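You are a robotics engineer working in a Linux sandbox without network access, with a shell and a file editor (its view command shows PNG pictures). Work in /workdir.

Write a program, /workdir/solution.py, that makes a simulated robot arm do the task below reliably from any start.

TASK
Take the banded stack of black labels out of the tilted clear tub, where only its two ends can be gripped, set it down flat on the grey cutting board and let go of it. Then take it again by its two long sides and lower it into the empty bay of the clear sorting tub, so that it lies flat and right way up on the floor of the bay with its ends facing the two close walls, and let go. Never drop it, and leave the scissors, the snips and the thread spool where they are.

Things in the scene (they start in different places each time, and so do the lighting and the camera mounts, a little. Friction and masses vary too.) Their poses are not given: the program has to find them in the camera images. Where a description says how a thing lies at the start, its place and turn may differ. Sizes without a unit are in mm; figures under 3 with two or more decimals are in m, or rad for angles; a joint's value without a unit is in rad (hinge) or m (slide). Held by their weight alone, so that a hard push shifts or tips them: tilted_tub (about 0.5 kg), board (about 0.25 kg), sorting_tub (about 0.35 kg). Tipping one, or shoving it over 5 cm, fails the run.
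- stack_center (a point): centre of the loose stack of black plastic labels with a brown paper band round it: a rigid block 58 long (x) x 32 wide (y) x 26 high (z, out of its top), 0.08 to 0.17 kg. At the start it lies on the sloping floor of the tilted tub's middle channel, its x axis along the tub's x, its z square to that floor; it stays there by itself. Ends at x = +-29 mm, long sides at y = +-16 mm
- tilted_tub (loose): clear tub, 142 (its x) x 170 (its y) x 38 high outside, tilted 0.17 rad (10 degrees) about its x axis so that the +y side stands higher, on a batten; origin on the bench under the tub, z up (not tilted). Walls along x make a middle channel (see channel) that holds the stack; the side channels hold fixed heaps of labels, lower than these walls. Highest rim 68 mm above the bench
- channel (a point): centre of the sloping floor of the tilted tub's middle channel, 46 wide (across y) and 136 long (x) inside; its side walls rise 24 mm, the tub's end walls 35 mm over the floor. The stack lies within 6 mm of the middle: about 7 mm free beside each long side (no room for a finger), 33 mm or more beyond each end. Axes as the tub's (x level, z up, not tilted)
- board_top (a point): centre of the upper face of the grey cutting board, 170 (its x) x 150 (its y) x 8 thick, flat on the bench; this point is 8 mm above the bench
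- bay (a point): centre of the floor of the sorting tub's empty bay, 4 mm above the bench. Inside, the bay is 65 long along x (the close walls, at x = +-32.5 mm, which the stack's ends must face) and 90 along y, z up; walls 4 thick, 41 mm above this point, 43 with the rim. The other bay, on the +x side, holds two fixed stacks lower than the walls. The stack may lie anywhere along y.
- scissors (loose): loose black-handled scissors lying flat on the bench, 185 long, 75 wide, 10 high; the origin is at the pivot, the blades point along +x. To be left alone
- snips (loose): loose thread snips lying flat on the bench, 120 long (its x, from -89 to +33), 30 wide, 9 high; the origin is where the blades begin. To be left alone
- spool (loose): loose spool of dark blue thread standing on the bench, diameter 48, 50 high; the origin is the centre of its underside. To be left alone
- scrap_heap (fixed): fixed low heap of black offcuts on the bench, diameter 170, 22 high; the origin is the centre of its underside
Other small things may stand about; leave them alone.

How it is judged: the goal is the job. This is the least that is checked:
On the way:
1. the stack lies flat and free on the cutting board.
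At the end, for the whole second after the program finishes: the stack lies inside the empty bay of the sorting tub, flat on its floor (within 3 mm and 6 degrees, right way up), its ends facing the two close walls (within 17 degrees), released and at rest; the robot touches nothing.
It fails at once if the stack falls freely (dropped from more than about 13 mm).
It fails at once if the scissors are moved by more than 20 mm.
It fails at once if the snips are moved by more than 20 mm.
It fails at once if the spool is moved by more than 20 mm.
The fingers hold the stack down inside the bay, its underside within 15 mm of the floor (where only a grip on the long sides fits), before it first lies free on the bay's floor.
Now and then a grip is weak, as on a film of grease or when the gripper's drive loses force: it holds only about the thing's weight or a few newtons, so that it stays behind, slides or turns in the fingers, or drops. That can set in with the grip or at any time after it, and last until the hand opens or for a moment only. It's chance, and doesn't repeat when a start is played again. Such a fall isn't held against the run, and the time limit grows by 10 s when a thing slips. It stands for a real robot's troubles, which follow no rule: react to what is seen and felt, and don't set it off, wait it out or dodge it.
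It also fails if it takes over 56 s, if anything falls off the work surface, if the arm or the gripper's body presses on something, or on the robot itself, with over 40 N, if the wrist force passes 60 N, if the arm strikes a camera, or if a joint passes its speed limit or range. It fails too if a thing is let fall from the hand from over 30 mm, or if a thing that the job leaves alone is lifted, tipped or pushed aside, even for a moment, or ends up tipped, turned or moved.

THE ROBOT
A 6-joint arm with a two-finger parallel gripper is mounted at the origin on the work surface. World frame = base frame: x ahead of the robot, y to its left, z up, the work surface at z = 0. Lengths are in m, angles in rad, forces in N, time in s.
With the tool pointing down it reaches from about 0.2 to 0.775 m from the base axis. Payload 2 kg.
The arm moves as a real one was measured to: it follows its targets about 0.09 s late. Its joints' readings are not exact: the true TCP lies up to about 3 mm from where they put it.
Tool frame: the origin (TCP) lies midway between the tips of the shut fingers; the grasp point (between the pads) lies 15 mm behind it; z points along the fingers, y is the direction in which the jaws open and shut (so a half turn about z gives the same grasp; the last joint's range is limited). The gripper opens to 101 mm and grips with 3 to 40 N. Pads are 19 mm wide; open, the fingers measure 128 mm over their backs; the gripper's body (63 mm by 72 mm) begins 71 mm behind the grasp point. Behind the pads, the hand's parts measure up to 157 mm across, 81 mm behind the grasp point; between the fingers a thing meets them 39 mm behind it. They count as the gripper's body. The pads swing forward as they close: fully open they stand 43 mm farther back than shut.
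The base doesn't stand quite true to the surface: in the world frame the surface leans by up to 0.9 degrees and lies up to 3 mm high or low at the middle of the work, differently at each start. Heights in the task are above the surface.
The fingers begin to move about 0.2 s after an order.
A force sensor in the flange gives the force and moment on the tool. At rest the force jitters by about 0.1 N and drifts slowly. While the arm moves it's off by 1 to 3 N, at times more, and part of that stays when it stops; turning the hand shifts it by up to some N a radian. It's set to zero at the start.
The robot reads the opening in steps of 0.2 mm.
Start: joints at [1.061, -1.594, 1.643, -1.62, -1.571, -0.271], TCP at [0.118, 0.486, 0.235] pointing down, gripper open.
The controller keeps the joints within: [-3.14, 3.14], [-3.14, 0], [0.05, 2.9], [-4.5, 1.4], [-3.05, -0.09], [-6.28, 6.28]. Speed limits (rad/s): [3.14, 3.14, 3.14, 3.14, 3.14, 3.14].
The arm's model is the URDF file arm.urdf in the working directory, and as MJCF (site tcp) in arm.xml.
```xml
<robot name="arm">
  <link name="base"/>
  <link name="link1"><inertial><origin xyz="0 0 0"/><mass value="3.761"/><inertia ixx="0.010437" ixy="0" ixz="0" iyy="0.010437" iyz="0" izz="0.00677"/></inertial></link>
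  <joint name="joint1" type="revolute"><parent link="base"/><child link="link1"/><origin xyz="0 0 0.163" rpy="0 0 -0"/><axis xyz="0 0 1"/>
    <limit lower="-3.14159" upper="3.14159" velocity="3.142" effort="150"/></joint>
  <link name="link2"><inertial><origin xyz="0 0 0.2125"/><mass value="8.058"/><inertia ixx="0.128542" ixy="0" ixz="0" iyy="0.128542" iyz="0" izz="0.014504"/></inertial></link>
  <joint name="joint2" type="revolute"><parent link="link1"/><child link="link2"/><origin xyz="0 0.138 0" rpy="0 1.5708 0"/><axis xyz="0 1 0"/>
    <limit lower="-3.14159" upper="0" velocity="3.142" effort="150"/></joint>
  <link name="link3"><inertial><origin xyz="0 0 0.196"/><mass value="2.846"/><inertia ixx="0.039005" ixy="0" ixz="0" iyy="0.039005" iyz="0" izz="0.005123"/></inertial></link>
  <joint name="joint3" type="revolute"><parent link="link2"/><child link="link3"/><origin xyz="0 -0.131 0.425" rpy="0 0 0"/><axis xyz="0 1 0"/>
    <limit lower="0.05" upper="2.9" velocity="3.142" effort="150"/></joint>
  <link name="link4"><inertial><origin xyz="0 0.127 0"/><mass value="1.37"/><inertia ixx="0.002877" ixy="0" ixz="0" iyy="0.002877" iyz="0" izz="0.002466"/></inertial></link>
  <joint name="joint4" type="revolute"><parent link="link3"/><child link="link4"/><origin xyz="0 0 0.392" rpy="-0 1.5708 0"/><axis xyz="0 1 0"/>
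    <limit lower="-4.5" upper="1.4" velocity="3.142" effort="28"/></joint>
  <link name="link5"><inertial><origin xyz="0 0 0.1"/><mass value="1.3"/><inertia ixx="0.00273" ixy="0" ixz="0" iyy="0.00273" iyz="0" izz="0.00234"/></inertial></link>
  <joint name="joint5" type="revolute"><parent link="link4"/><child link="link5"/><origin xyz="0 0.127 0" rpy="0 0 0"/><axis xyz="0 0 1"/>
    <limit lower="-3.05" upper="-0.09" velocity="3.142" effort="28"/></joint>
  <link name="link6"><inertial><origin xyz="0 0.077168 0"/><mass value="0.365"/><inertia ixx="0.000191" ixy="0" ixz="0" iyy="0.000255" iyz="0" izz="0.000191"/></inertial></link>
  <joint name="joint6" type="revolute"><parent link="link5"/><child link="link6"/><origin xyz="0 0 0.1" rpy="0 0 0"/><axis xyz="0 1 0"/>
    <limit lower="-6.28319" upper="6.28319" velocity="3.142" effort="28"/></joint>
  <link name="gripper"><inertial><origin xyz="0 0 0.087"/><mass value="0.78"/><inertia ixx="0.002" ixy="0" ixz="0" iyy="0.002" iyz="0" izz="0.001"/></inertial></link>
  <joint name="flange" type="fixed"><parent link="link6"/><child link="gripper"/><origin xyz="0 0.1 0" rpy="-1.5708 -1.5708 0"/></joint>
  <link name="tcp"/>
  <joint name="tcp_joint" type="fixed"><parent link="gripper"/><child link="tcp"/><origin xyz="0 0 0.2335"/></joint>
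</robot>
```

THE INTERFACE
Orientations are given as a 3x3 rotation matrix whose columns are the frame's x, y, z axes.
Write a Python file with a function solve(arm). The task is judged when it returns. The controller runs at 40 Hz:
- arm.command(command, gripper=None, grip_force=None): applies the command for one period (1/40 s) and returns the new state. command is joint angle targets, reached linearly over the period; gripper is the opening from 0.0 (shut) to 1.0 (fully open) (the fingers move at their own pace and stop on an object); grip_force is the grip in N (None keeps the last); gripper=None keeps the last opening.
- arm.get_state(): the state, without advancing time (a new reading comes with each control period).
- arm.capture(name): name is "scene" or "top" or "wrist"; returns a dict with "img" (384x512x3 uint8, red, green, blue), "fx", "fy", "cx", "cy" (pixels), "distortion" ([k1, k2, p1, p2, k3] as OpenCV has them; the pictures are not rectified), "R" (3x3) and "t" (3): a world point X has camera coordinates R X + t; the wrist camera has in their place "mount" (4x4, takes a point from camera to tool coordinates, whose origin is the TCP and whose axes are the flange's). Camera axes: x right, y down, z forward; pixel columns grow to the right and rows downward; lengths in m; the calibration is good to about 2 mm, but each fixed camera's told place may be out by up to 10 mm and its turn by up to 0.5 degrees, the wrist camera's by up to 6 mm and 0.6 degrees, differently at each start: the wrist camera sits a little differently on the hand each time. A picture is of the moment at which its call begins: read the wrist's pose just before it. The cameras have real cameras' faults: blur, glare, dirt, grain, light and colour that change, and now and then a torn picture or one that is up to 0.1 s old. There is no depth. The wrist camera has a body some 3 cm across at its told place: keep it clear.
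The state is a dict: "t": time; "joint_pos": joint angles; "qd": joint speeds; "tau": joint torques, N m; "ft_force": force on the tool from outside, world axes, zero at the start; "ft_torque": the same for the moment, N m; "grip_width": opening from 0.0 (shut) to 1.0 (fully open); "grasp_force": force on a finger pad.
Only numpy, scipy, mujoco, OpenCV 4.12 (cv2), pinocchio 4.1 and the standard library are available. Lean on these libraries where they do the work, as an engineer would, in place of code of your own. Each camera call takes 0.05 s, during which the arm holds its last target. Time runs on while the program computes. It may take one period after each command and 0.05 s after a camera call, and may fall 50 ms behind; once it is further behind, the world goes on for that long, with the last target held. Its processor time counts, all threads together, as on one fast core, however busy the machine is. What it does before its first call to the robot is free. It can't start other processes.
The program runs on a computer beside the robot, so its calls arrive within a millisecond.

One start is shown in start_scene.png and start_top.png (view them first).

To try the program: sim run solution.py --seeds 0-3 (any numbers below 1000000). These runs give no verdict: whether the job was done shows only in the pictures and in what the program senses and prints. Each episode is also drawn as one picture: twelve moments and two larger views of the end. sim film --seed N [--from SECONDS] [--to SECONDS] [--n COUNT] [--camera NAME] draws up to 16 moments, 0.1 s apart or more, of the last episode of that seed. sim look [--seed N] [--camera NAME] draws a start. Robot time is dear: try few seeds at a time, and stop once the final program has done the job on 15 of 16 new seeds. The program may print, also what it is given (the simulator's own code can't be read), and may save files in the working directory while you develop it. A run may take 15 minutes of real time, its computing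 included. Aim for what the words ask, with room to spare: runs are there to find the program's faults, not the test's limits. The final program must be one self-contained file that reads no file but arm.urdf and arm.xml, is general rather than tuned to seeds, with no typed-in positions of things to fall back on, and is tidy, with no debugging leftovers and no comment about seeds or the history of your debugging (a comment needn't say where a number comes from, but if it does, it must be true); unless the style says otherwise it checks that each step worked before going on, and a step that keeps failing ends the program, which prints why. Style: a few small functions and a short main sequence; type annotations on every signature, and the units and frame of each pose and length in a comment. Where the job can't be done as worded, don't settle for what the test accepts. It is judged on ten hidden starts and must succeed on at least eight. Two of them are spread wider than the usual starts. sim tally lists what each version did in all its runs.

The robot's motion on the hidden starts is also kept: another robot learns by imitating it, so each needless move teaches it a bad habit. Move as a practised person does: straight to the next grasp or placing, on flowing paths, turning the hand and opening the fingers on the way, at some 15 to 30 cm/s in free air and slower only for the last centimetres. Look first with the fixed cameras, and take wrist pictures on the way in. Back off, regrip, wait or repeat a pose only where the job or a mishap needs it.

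View /workdir/start_scene.png

View /workdir/start_top.png

```bash
cd /workdir; ls -la; cat arm.xml; sim --help; nproc; python -V
```

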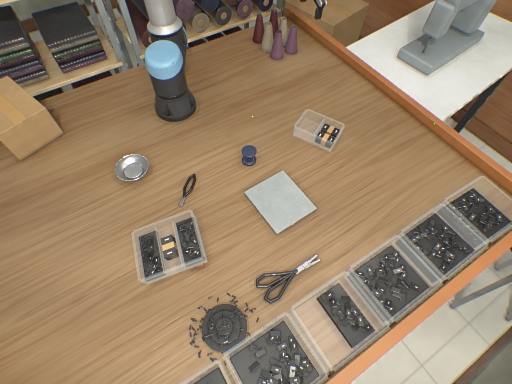

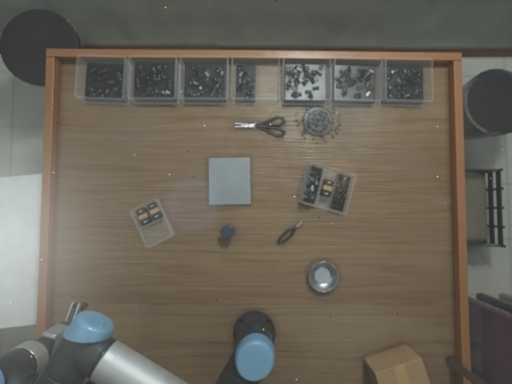

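```text
total 500
drwxr-xr-x  3 agent agent   4096 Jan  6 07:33 .
drwxr-xr-x 23 root  root    4096 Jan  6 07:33 ..
-rw-r--r--  1 agent agent   2854 Jan  1  1970 arm.urdf
-rw-r--r--  1 agent agent   1909 Jan  1  1970 arm.xml
drwxr-xr-x  2 agent agent   4096 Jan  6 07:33 pics
-rw-r--r--  1 agent agent 298911 Jan  1  1970 start_scene.png
-rw-r--r--  1 agent agent 190354 Jan  1  1970 start_top.png
<mujoco model="arm">
  <compiler angle="radian" eulerseq="XYZ"/>
  <worldbody>
    <body name="link1" pos="0 0 0.163" euler="0 0 -0">
      <joint name="joint1" axis="0 0 1" range="-3.14159 3.14159" armature="2.91"/>
      <inertial pos="0 0 0" mass="3.761" fullinertia="0.010437 0.010437 0.00677 0 0 0"/>
      <body name="link2" pos="0 0.138 0" euler="0 1.5708 0">
        <joint name="joint2" axis="0 1 0" range="-3.14159 0" armature="2.91"/>
        <inertial pos="0 0 0.2125" mass="8.058" fullinertia="0.128542 0.128542 0.014504 0 0 0"/>
        <body name="link3" pos="0 -0.131 0.425" euler="0 0 0">
          <joint name="joint3" axis="0 1 0" range="0.05 2.9" armature="2.58"/>
          <inertial pos="0 0 0.196" mass="2.846" fullinertia="0.039005 0.039005 0.005123 0 0 0"/>
          <body name="link4" pos="0 0 0.392" euler="-0 1.5708 0">
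            <joint name="joint4" axis="0 1 0" range="-4.5 1.4" armature="0.302"/>
            <inertial pos="0 0.127 0" mass="1.37" fullinertia="0.002877 0.002877 0.002466 0 0 0"/>
            <body name="link5" pos="0 0.127 0" euler="0 0 0">
              <joint name="joint5" axis="0 0 1" range="-3.05 -0.09" armature="0.297"/>
              <inertial pos="0 0 0.1" mass="1.3" fullinertia="0.00273 0.00273 0.00234 0 0 0"/>
              <body name="link6" pos="0 0 0.1" euler="0 0 0">
                <joint name="joint6" axis="0 1 0" range="-6.28319 6.28319" armature="0.292"/>
                <inertial pos="0 0.077168 0" mass="0.365" fullinertia="0.000191 0.000255 0.000191 0 0 0"/>
                <body name="gripper" pos="0 0.1 0" euler="-1.5708 -1.5708 0">
                  <inertial pos="0 0 0.087" mass="0.78" diaginertia="0.002 0.002 0.001"/>
                  <site name="tcp" pos="0 0 0.2335"/>
                </body>
              </body>
            </body>
          </body>
        </body>
      </body>
    </body>
  </worldbody>
</mujoco>usage: sim [-h] {run,look,film,tally} ...

positional arguments:
  {run,look,film,tally}

options:
  -h, --help            show this help message and exit
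4
Python 3.13.15
```

```bash
cd /workdir; for c in run look film tally; do sim $c --help; done; ls pics; sim look --seed 1; sim look --seed 1 --camera wrist; sim tally
```

```text
usage: sim run [-h] [--seeds SEEDS] [--film] program

positional arguments:
  program

options:
  -h, --help     show this help message and exit
  --seeds SEEDS
  --film
usage: sim look [-h] [--seed SEED] [--camera CAMERA]

options:
  -h, --help       show this help message and exit
  --seed SEED
  --camera CAMERA
usage: sim film [-h] [--seed SEED] [--from START] [--to STOP] [--n N]
                [--camera CAMERA]

options:
  -h, --help       show this help message and exit
  --seed SEED
  --from START
  --to STOP
  --n N
  --camera CAMERA
usage: sim tally [-h] [program]

positional arguments:
  program

options:
  -h, --help  show this help message and exit
picture: /workdir/pics/look_1.png
picture: /workdir/pics/look_2.png
no runs yet
```

View /workdir/pics/look_1.png

View /workdir/pics/look_2.png

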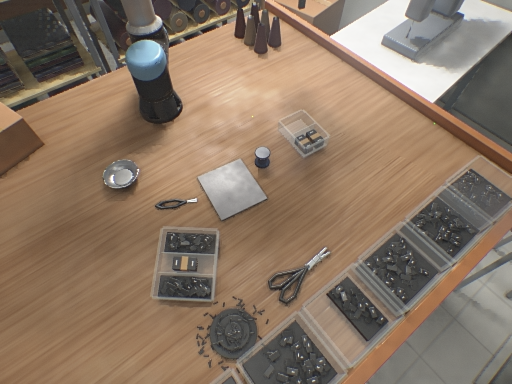

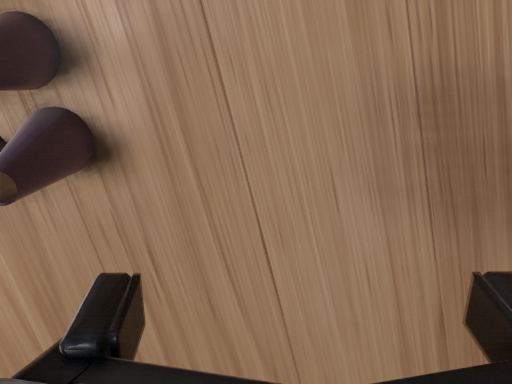

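```bash
cd /workdir; mkdir -p data dev; cat > dev/grab.py <<'E'
import pickle, hashlib, numpy as np, time
def solve(arm):
    d={'state':arm.get_state()}
    for n in ['top','scene','top','scene','top','scene','wrist']:
        d.setdefault(n,[]).append(arm.capture(n))
    h=hashlib.md5(np.array(d['top'][0]['t']).tobytes()).hexdigest()[:6]
    pickle.dump(d,open(f'/workdir/data/g_{h}.pkl','wb'))
    print(h)
    np.set_printoptions(precision=4,suppress=True)
    for n in ['top','scene','wrist']:
        c=d[n][0]; print(n,[round(c[k],1) for k in('fx','fy','cx','cy')],np.array(c['distortion']), np.array(c['mount']) if 'mount' in c else -np.array(c['R']).T@np.array(c['t']))
    print(d['state'])
E
time sim run dev/grab.py --seeds 0-3; ls data
```

```text
seed 0: ran (1.65 s)
  peaks (forces smoothed over 0.04 s; joint_speed as a share of its limit): {'wrist_N': 0.02, 'joint_speed': 0.0}
  printed:
    1812d6
    top [338.6, 338.6, 255.5, 191.5] [-0.05  0.06  0.    0.    0.  ] [ 0.4451 -0.0074  1.1928]
    scene [314.8, 314.4, 253.0, 193.5] [-0.0525  0.0642  0.0005  0.0004 -0.0226] [ 0.8738 -0.2538  0.8228]
    wrist [486.9, 486.9, 249.2, 194.3] [0.0161 0.     0.     0.     0.    ] [[-0.0002 -0.9259 -0.3777  0.0861]
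     [ 1.     -0.0002 -0.0001 -0.0213]
     [ 0.0001 -0.3777  0.9259 -0.1732]
     [ 0.      0.      0.      1.    ]]
    {'t': 0.0, 'joint_pos': array([ 1.0607, -1.5939,  1.6434, -1.6203, -1.5708, -0.2713]), 'qd': array([ 0.0006, -0.0005, -0.0011, -0.0007, -0.0009, -0.    ]), 'tau': array([  0.0175, -21.6544, -22.4901,  -2.3898,  -0.0142,   0.0023]), 'ft_force': array([0., 0., 0.]), 'ft_torque': array([-0.    , -0.0005,  0.0003]), 'grasp_force': 0.0, 'grip_width': 1.0010416666666666}
seed 1: ran (1.65 s)
  peaks (forces smoothed over 0.04 s; joint_speed as a share of its limit): {'wrist_N': 0.03, 'joint_speed': 0.0}
  printed:
    9c5448
    top [338.6, 338.6, 255.5, 191.5] [-0.05  0.06  0.    0.    0.  ] [0.4373 0.0156 1.209 ]
    scene [314.8, 314.4, 253.0, 193.5] [-0.0525  0.0642  0.0005  0.0004 -0.0226] [ 0.8878 -0.2665  0.7757]
    wrist [486.9, 486.9, 249.2, 194.3] [0.0161 0.     0.     0.     0.    ] [[-0.0002 -0.9259 -0.3777  0.0861]
     [ 1.     -0.0002 -0.0001 -0.0213]
     [ 0.0001 -0.3777  0.9259 -0.1732]
     [ 0.      0.      0.      1.    ]]
    {'t': 0.0, 'joint_pos': array([ 1.0607, -1.5939,  1.6434, -1.6203, -1.5708, -0.2713]), 'qd': array([-0.0005,  0.0005, -0.0015,  0.0001,  0.0015,  0.001 ]), 'tau': array([ -0.335 , -21.0775, -22.5244,  -2.4132,  -0.0182,   0.0054]), 'ft_force': array([0., 0., 0.]), 'ft_torque': array([0.0062, 0.0041, 0.0023]), 'grasp_force': 0.0, 'grip_width': 1.0010416666666666}
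seed 2: ran (1.65 s)
  peaks (forces smoothed over 0.04 s; joint_speed as a share of its limit): {'wrist_N': 0.02, 'joint_speed': 0.0}
  printed:
    f65c80
    top [338.6, 338.6, 255.5, 191.5] [-0.05  0.06  0.    0.    0.  ] [0.434  0.017  1.2172]
    scene [314.8, 314.4, 253.0, 193.5] [-0.0525  0.0642  0.0005  0.0004 -0.0226] [ 0.8895 -0.2459  0.802 ]
    wrist [486.9, 486.9, 249.2, 194.3] [0.0161 0.     0.     0.     0.    ] [[-0.0002 -0.9259 -0.3777  0.0861]
     [ 1.     -0.0002 -0.0001 -0.0214]
     [ 0.0001 -0.3777  0.9259 -0.1732]
     [ 0.      0.      0.      1.    ]]
    {'t': 0.0, 'joint_pos': array([ 1.0607, -1.5939,  1.6434, -1.6203, -1.5708, -0.2713]), 'qd': array([-0.0004, -0.001 ,  0.0008,  0.001 ,  0.0007, -0.0009]), 'tau': array([  0.104 , -21.8014, -22.4806,  -2.3843,  -0.0111,  -0.0042]), 'ft_force': array([0., 0., 0.]), 'ft_torque': array([-0.0001,  0.0009,  0.0007]), 'grasp_force': 0.0, 'grip_width': 1.0010416666666666}
seed 3: ran (1.65 s)
  peaks (forces smoothed over 0.04 s; joint_speed as a share of its limit): {'wrist_N': 0.02, 'joint_speed': 0.0}
  printed:
    a2342c
    top [338.6, 338.6, 255.5, 191.5] [-0.05  0.06  0.    0.    0.  ] [0.4317 0.0079 1.2145]
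    scene [314.8, 314.4, 253.0, 193.5] [-0.0525  0.0642  0.0005  0.0004 -0.0226] [ 0.8802 -0.2556  0.8079]
    wrist [486.9, 486.9, 249.2, 194.3] [0.0161 0.     0.     0.     0.    ] [[-0.0002 -0.9259 -0.3777  0.0861]
     [ 1.     -0.0002 -0.0001 -0.0213]
     [ 0.0001 -0.3777  0.9259 -0.1732]
     [ 0.      0.      0.      1.    ]]
    {'t': 0.0, 'joint_pos': array([ 1.0607, -1.5939,  1.6434, -1.6203, -1.5708, -0.2713]), 'qd': array([-0.0004,  0.0004,  0.0008,  0.0009, -0.0004, -0.0007]), 'tau': array([  0.4026, -21.8371, -22.4788,  -2.3767,   0.0153,  -0.0008]), 'ft_force': array([0., 0., 0.]), 'ft_torque': array([-0.0048,  0.0008,  0.0037]), 'grasp_force': 0.0, 'grip_width': 1.0010416666666666}
4 run
g_1812d6.pkl
g_9c5448.pkl
g_a2342c.pkl
g_f65c80.pkl

real	0m7.412s
user	0m0.028s
sys	0m0.004s
```

```bash
cd /workdir; sim run dev/grab.py --seeds 4-19 | grep -A1 printed | grep -v -e printed -e '--' | tr -d ' ' > /tmp/h; (echo 1812d6; echo 9c5448; echo f65c80; echo a2342c; cat /tmp/h) > data/hashes; cat data/hashes | wc -l
cat > dev/ortho.py <<'E'
import pickle, numpy as np, cv2
H=open('/workdir/data/hashes').read().split()
def load(i): return pickle.load(open(f'/workdir/data/g_{H[i]}.pkl','rb'))
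def proj(c,P):
    K=np.array([[c['fx'],0,c['cx']],[0,c['fy'],c['cy']],[0,0,1]])
    return cv2.projectPoints(P.reshape(-1,3),cv2.Rodrigues(np.array(c['R']))[0],np.array(c['t']),K,np.array(c['distortion']))[0].reshape(P.shape[:-1]+(2,))
def ortho(c,z,res=0.0015,x=(0.2,0.8),y=(-0.5,0.5)):
    X,Y=np.meshgrid(np.arange(x[1],x[0],-res),np.arange(y[1],y[0],-res),indexing='ij')
    uv=proj(c,np.stack([X,Y,X*0+z],-1)).astype(np.float32)
    return cv2.remap(c['img'],uv[...,0],uv[...,1],cv2.INTER_CUBIC)
if __name__=='__main__':
  for k in range(5):
    rows=[np.hstack([ortho(load(i)[n][0],0.02) for n in('top','scene')]) for i in range(4*k,4*k+4)]
    cv2.imwrite(f'/workdir/pics/o{k}.png',np.vstack(rows)[...,::-1])
E
python dev/ortho.py
```

View /workdir/pics/o0.png

View /workdir/pics/o1.png

View /workdir/pics/o2.png

```text
20
```

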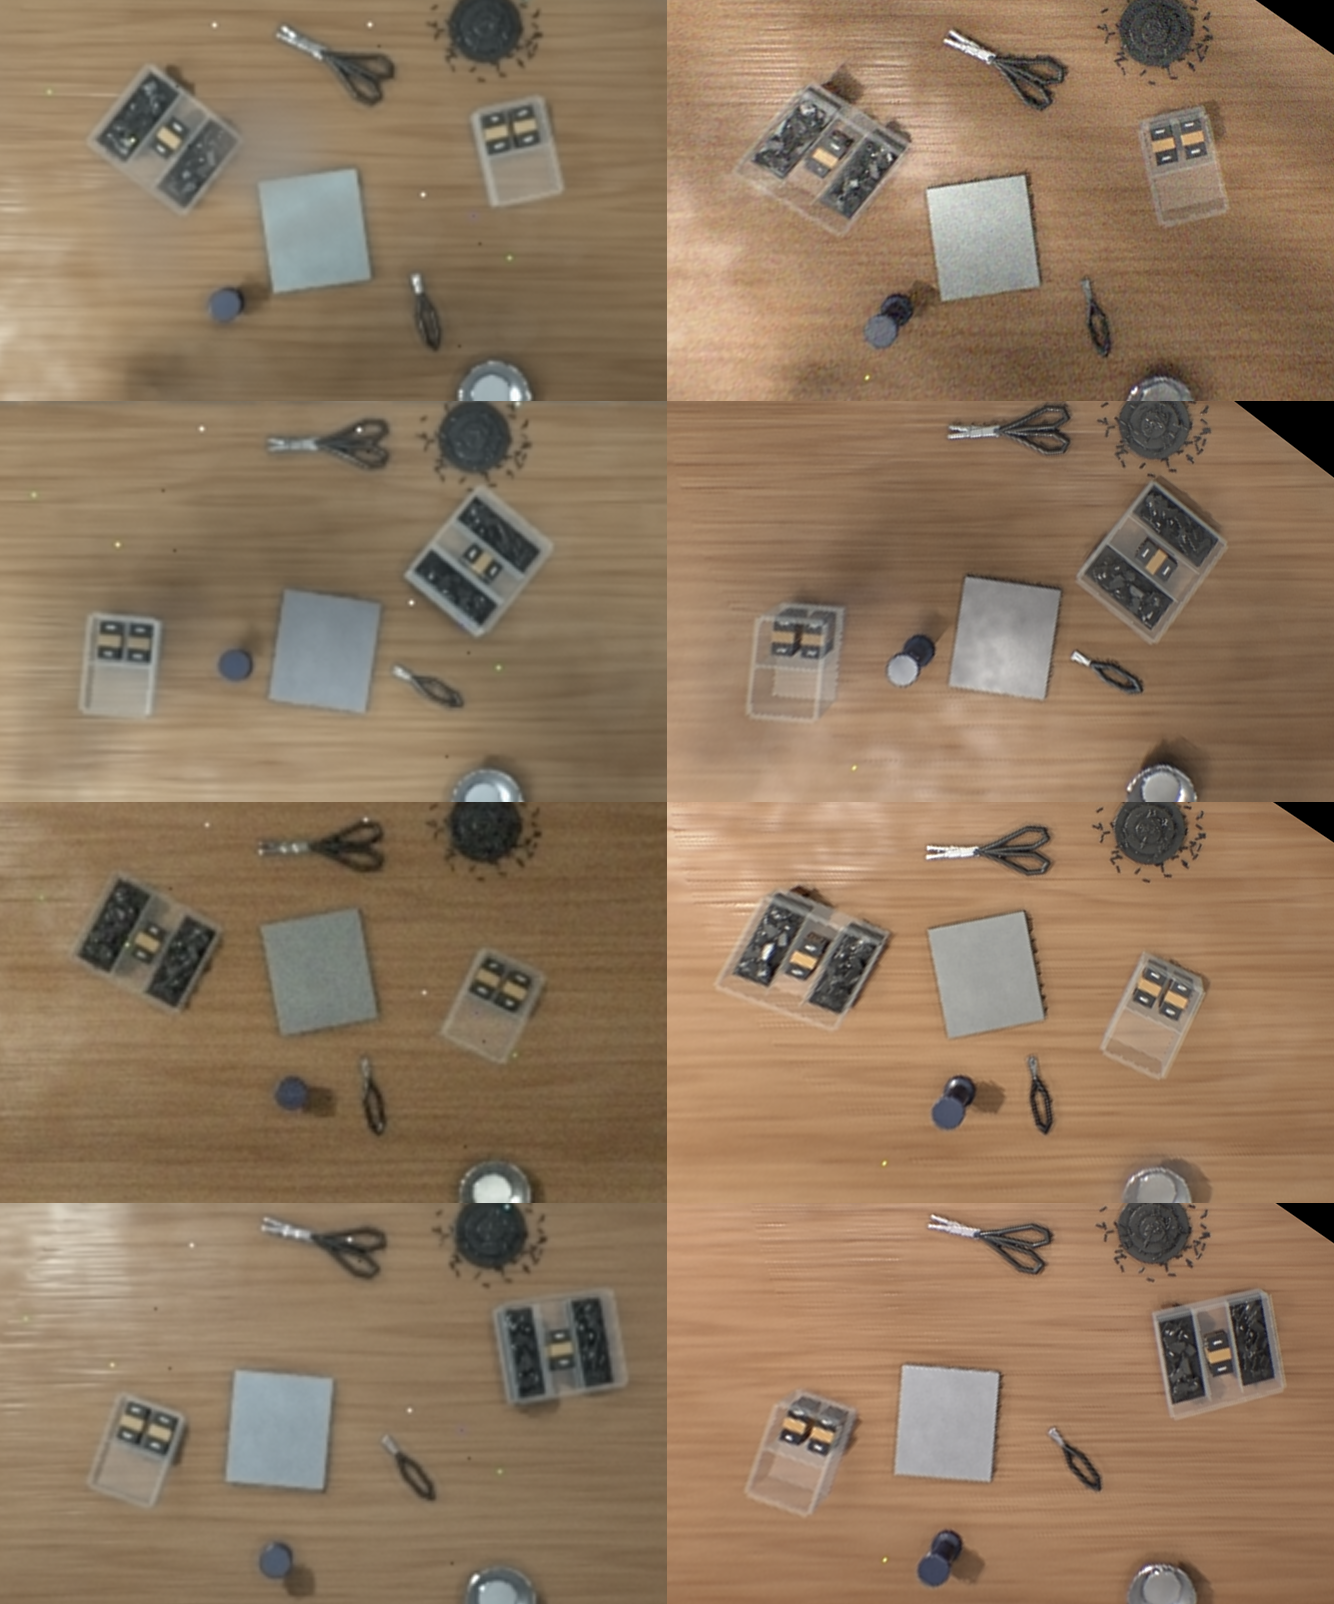

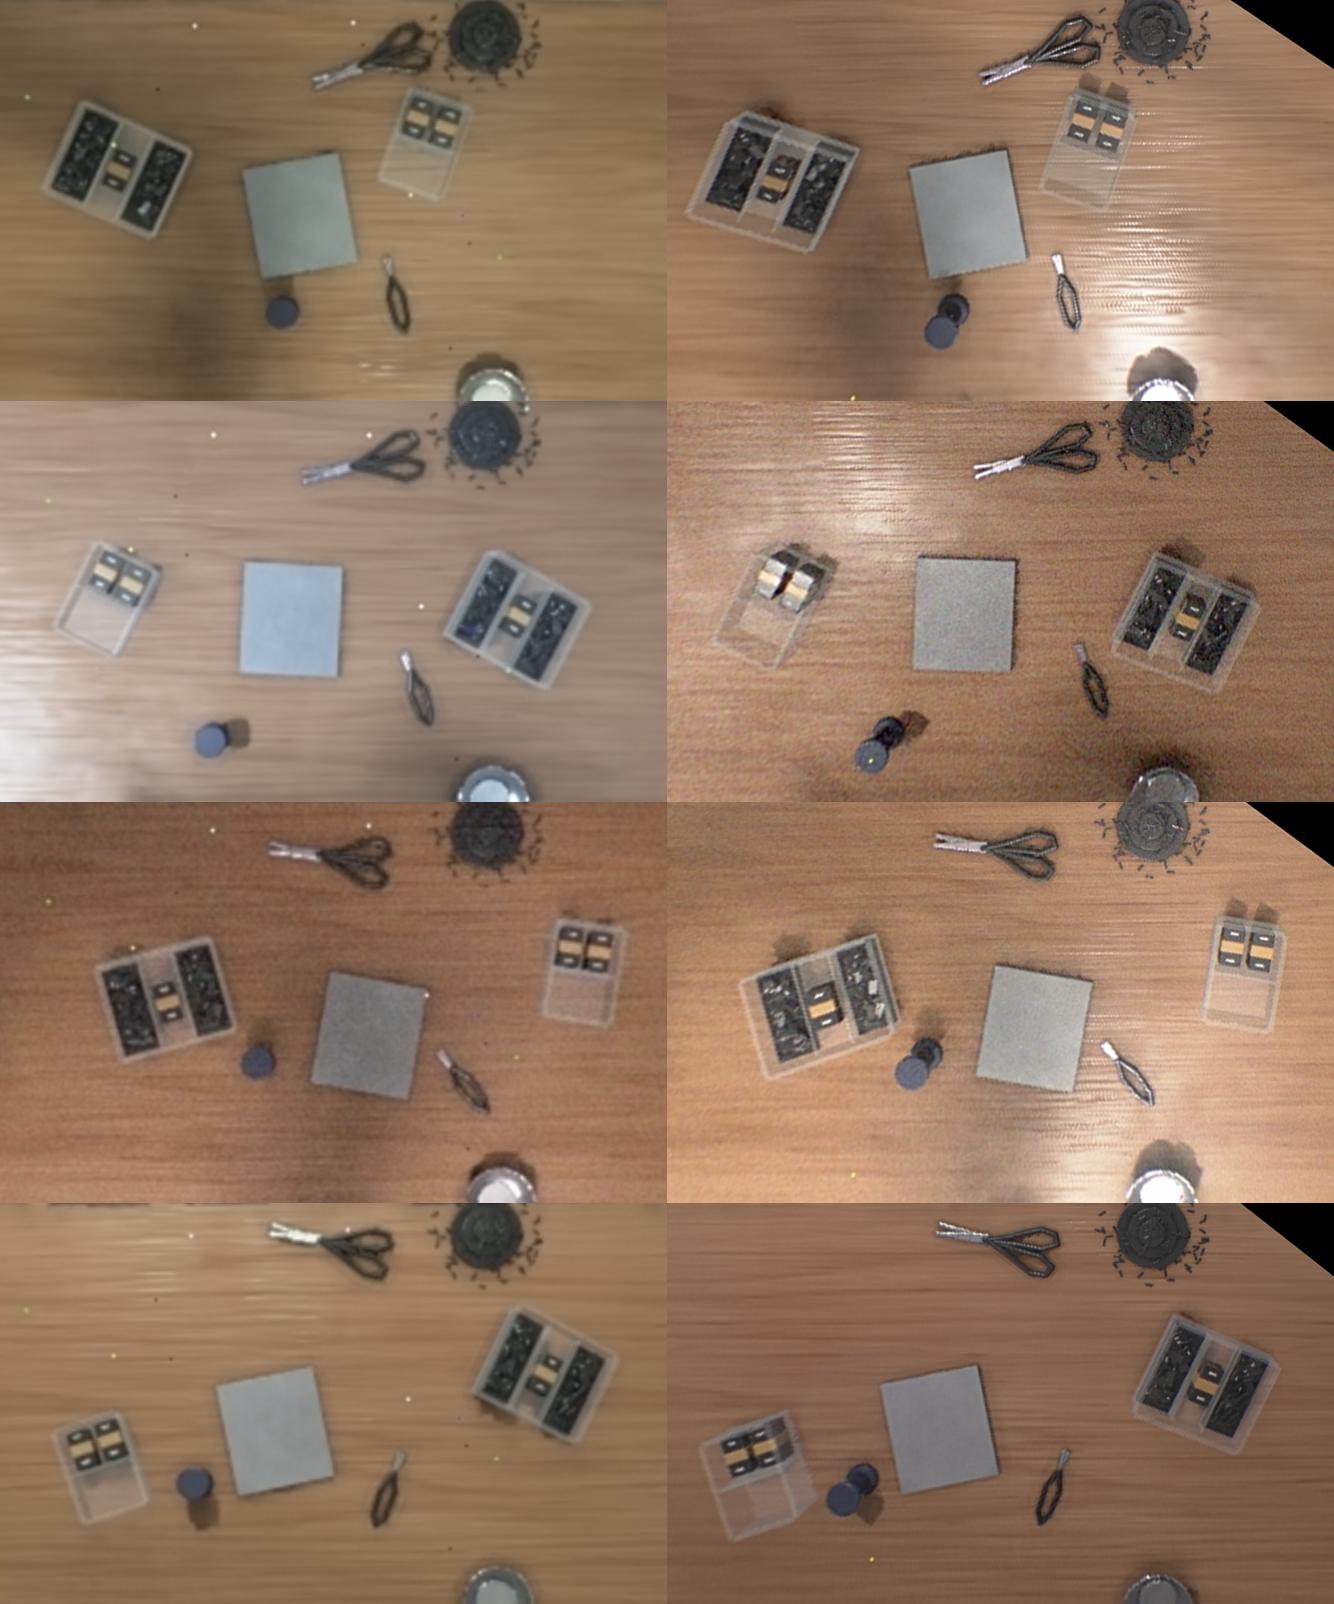

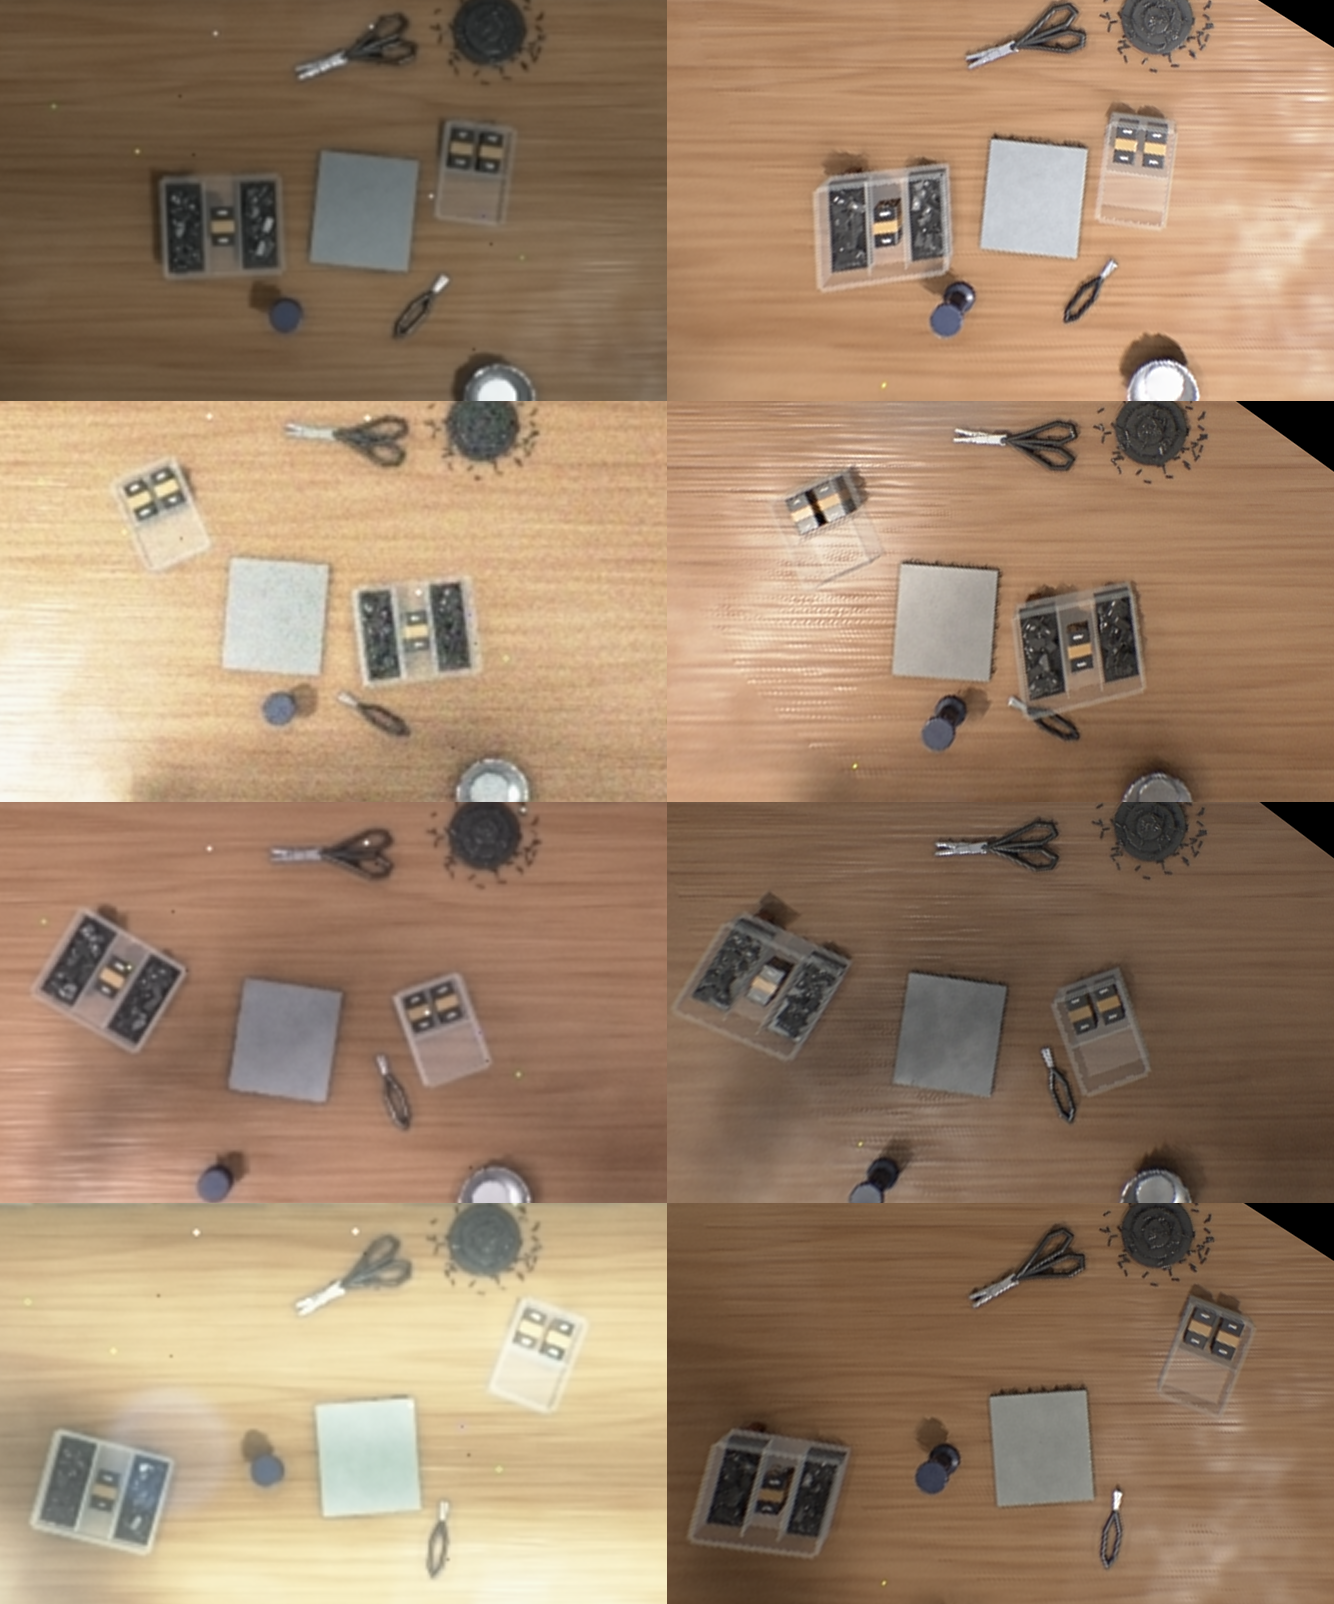

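```bash
cd /workdir; python -c "
import cv2,numpy as np
a=np.hstack([cv2.imread('pics/o3.png'),cv2.imread('pics/o4.png')]);cv2.imwrite('pics/o34.png',cv2.resize(a,None,fx=.7,fy=.7,interpolation=cv2.INTER_AREA))
import mujoco
m=mujoco.MjModel.from_xml_path('arm.xml');d=mujoco.MjData(m);d.qpos[:]=[1.061, -1.594, 1.643, -1.62, -1.571, -0.271];mujoco.mj_forward(m,d);print(d.site_xpos,d.site_xmat.reshape(3,3))
"
```

View /workdir/pics/o34.png

```text
[[0.11818585 0.48583873 0.23520352]] [[ 2.36529713e-01  9.71624216e-01  2.77151264e-04]
 [ 9.71624247e-01 -2.36529741e-01  7.11014041e-05]
 [ 1.34638363e-04  2.52469293e-04 -9.99999959e-01]]
```

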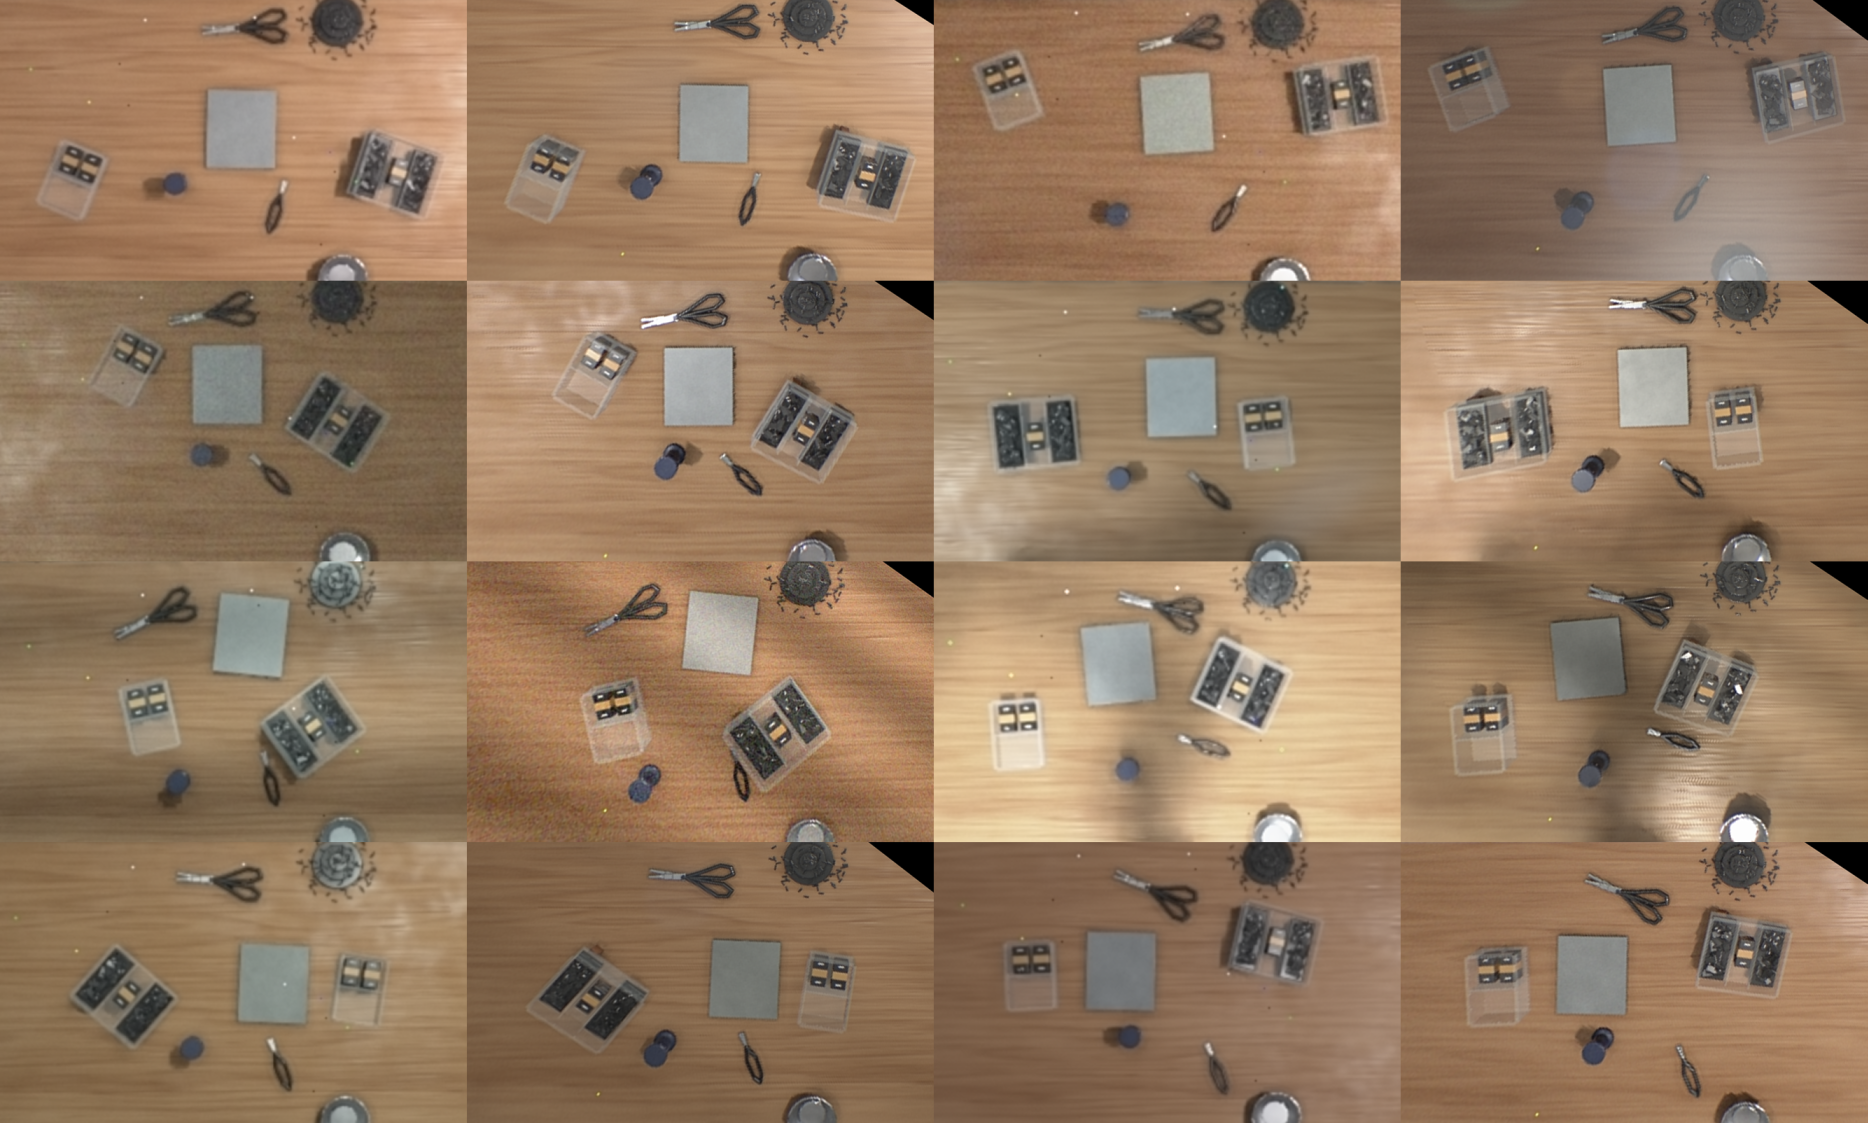

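```bash
cd /workdir; cat > dev/coarse.py <<'E'
import numpy as np, cv2, time, sys
sys.path.insert(0,'/workdir/dev')
RES=0.004
XS=np.arange(0.12,0.80,RES); YS=np.arange(-0.62,0.62,RES)
def proj(c,P):
    Q=P@np.array(c['R']).T+np.array(c['t']); x=Q[...,0]/Q[...,2]; y=Q[...,1]/Q[...,2]
    k1,k2,p1,p2,k3=c['distortion']; r=x*x+y*y; g=1+r*(k1+r*(k2+r*k3))
    return np.stack([c['fx']*(x*g+2*p1*x*y+p2*(r+2*x*x))+c['cx'],c['fy']*(y*g+p1*(r+2*y*y)+2*p2*x*y)+c['cy']],-1)
def feats(c,z):
    X,Y=np.meshgrid(XS,YS,indexing='ij')
    uv=proj(c,np.stack([X,Y,X*0+z],-1)).astype(np.float32)
    im=cv2.remap(cv2.GaussianBlur(c['img'],(0,0),.6),uv[...,0],uv[...,1],cv2.INTER_LINEAR,borderMode=cv2.BORDER_REPLICATE)
    bg=cv2.resize(cv2.medianBlur(cv2.resize(im,None,fx=.25,fy=.25,interpolation=cv2.INTER_AREA),21),im.shape[1::-1]).astype(np.float32)+5
    im=im.astype(np.float32)+5
    lum=im.sum(-1)/bg.sum(-1)-1
    w=lambda a:(a[...,0]-a[...,2])
    grey=(w(bg)-w(im))/np.median(w(bg))
    return np.dstack([lum,grey*.5]).astype(np.float32)
BLACK=(-.55,.5);BAND=(.2,-.1);CLEAR=(.08,.15);GREY=(.15,.55)
def stack(x,y): return [(x,y,.058,.032,BLACK),(x,y,.02,.032,BAND)]
M={'tilt':(0.04,.112,[(0,0,.142,.168,CLEAR),(0,.053,.122,.046,BLACK),(0,-.053,.122,.046,BLACK)]+stack(0,0)),
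   'sort':(0.03,.1,[(0,0,.142,.098,CLEAR)]+stack(.0345,.0215)+stack(.0345,-.0215)),
   'board':(0.008,.124,[(0,0,.17,.15,GREY)])}
def templ(half,rects,yaw):
    g=np.arange(-round(half/RES),round(half/RES)+1)*RES
    X,Y=np.meshgrid(g,g,indexing='ij'); u=X*np.cos(yaw)+Y*np.sin(yaw); v=-X*np.sin(yaw)+Y*np.cos(yaw)
    T=np.zeros(X.shape+(2,))
    for x,y,a,b,col in rects:
        m=(np.clip((a/2-abs(u-x))/RES/1.5+.5,0,1)*np.clip((b/2-abs(v-y))/RES/1.5+.5,0,1))[...,None]
        T=T*(1-m)+m*np.array(col)
    return T.astype(np.float32)
def find(c,name):
    z,half,rects=M[name]; F=feats(c,z); best=[]
    for yaw in np.radians(np.arange(-90,270 if name=='sort' else 90,5)):
        T=templ(half,rects,yaw); S=cv2.matchTemplate(F,T,cv2.TM_CCOEFF_NORMED)
        _,s,_,(j,i)=cv2.minMaxLoc(S); h=len(T)//2
        best.append((s,XS[i+h],YS[j+h],yaw))
    return max(best)
if __name__=='__main__':
    from ortho import load
    for i in range(20):
        d=load(i); t=time.time()
        print(i,' | '.join('%.2f %.3f %6.3f %4.0f'%(*r[:3],np.degrees(r[3])) for n in M for cam in('top','scene') for r in [find(d[cam][0],n)]),'%.2f'%(time.time()-t))
E
python dev/coarse.py
```

```text
0 0.78 0.588  0.244  -40 | 0.68 0.572  0.248  -35 | 0.70 0.572 -0.272   15 | 0.66 0.560 -0.276   15 | 0.89 0.456  0.028   10 | 0.79 0.440  0.028   10 1.35
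1 0.84 0.556 -0.216   50 | 0.80 0.576 -0.232   50 | 0.70 0.404  0.312   -5 | 0.52 0.420  0.284    0 | 0.91 0.424  0.012  -10 | 0.79 0.440 -0.004  -10 1.32
2 0.82 0.584  0.272  -30 | 0.71 0.576  0.276  -25 | 0.75 0.496 -0.232  -25 | 0.70 0.488 -0.228  -25 | 0.95 0.548  0.020   10 | 0.94 0.536  0.024   10 1.28
3 0.85 0.580 -0.332   10 | 0.86 0.584 -0.324   10 | 0.71 0.428  0.288  -20 | 0.62 0.432  0.292  -20 | 0.96 0.460  0.080   -5 | 0.94 0.464  0.084   -5 1.32
4 0.84 0.544  0.316  -25 | 0.70 0.540  0.320  -25 | 0.68 0.584 -0.132  -20 | 0.64 0.584 -0.136  -20 | 0.91 0.480  0.052   10 | 0.89 0.476  0.052   10 1.31
5 0.82 0.476 -0.268  -30 | 0.80 0.484 -0.276  -25 | 0.66 0.500  0.332  -25 | 0.49 0.552  0.324  250 | 0.97 0.472  0.064   -5 | 0.90 0.472  0.060    0 1.32
6 0.84 0.504  0.244   15 | 0.66 0.508  0.252   20 | 0.73 0.544 -0.364  -10 | 0.66 0.552 -0.360  -10 | 0.91 0.452 -0.052  -10 | 0.86 0.456 -0.044  -10 1.32
7 0.87 0.540 -0.308  -25 | 0.87 0.540 -0.304  -25 | 0.73 0.404  0.340   20 | 0.65 0.404  0.348   20 | 0.87 0.460  0.088   10 | 0.87 0.456  0.096   10 1.33
8 0.74 0.464  0.168    0 | 0.65 0.476  0.160    5 | 0.63 0.540 -0.208   -5 | 0.49 0.552 -0.208   -5 | 0.89 0.484 -0.044   -5 | 0.91 0.496 -0.044   -5 1.31
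9 0.89 0.456 -0.120    5 | 0.73 0.448 -0.124   10 | 0.76 0.628  0.252   25 | 0.56 0.620  0.240   25 | 0.92 0.480  0.088   -5 | 0.77 0.464  0.088   -5 1.30
10 0.81 0.532  0.328  -30 | 0.59 0.544  0.328  -25 | 0.69 0.460 -0.160   20 | 0.58 0.464 -0.156   20 | 0.92 0.444  0.072  -10 | 0.87 0.448  0.080  -10 1.27
11 0.75 0.372  0.336  -15 | 0.68 0.376  0.328  -15 | 0.62 0.572 -0.300  -20 | 0.64 0.576 -0.304  -20 | 0.94 0.420 -0.052    5 | 0.88 0.428 -0.060    5 1.25
12 0.73 0.428 -0.336  -15 | 0.75 0.440 -0.348  -15 | 0.77 0.416  0.340  -25 | 0.65 0.424  0.324  -20 | 0.94 0.524 -0.016    0 | 0.94 0.532 -0.028    0 1.19
13 0.87 0.500 -0.220  -35 | 0.81 0.492 -0.224  -30 | 0.70 0.612  0.224  -30 | 0.50 0.604  0.216  -30 | 0.94 0.580  0.012    0 | 0.93 0.568  0.008    0 1.23
14 0.73 0.444 -0.164   35 | 0.74 0.452 -0.168   35 | 0.71 0.468  0.176   15 | 0.64 0.468  0.172   15 | 0.92 0.644 -0.036   -5 | 0.82 0.644 -0.040   -5 1.22
15 0.86 0.472  0.228  -40 | 0.84 0.476  0.220  -40 | 0.64 0.484 -0.264   -5 | 0.76 0.488 -0.272  -10 | 0.94 0.496 -0.084   -5 | 0.95 0.500 -0.092   -5 1.28
16 0.72 0.592 -0.360   10 | 0.61 0.604 -0.348   15 | 0.75 0.604  0.336   20 | 0.68 0.616  0.348   20 | 0.88 0.560 -0.020    5 | 0.93 0.572 -0.008    5 1.24
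17 0.82 0.472  0.276    5 | 0.65 0.488  0.264   10 | 0.73 0.476 -0.208    5 | 0.65 0.492 -0.220   10 | 0.96 0.552 -0.028    0 | 0.91 0.568 -0.036    0 1.27
18 0.85 0.532 -0.152  -25 | 0.62 0.540 -0.156  -25 | 0.76 0.432  0.312    5 | 0.59 0.436  0.312    5 | 0.88 0.580  0.108    5 | 0.79 0.588  0.104    5 1.29
19 0.72 0.584 -0.224  -15 | 0.78 0.572 -0.236  -10 | 0.76 0.512  0.288    5 | 0.64 0.500  0.284    5 | 0.93 0.528  0.100    0 | 0.93 0.512  0.096    0 1.27
```

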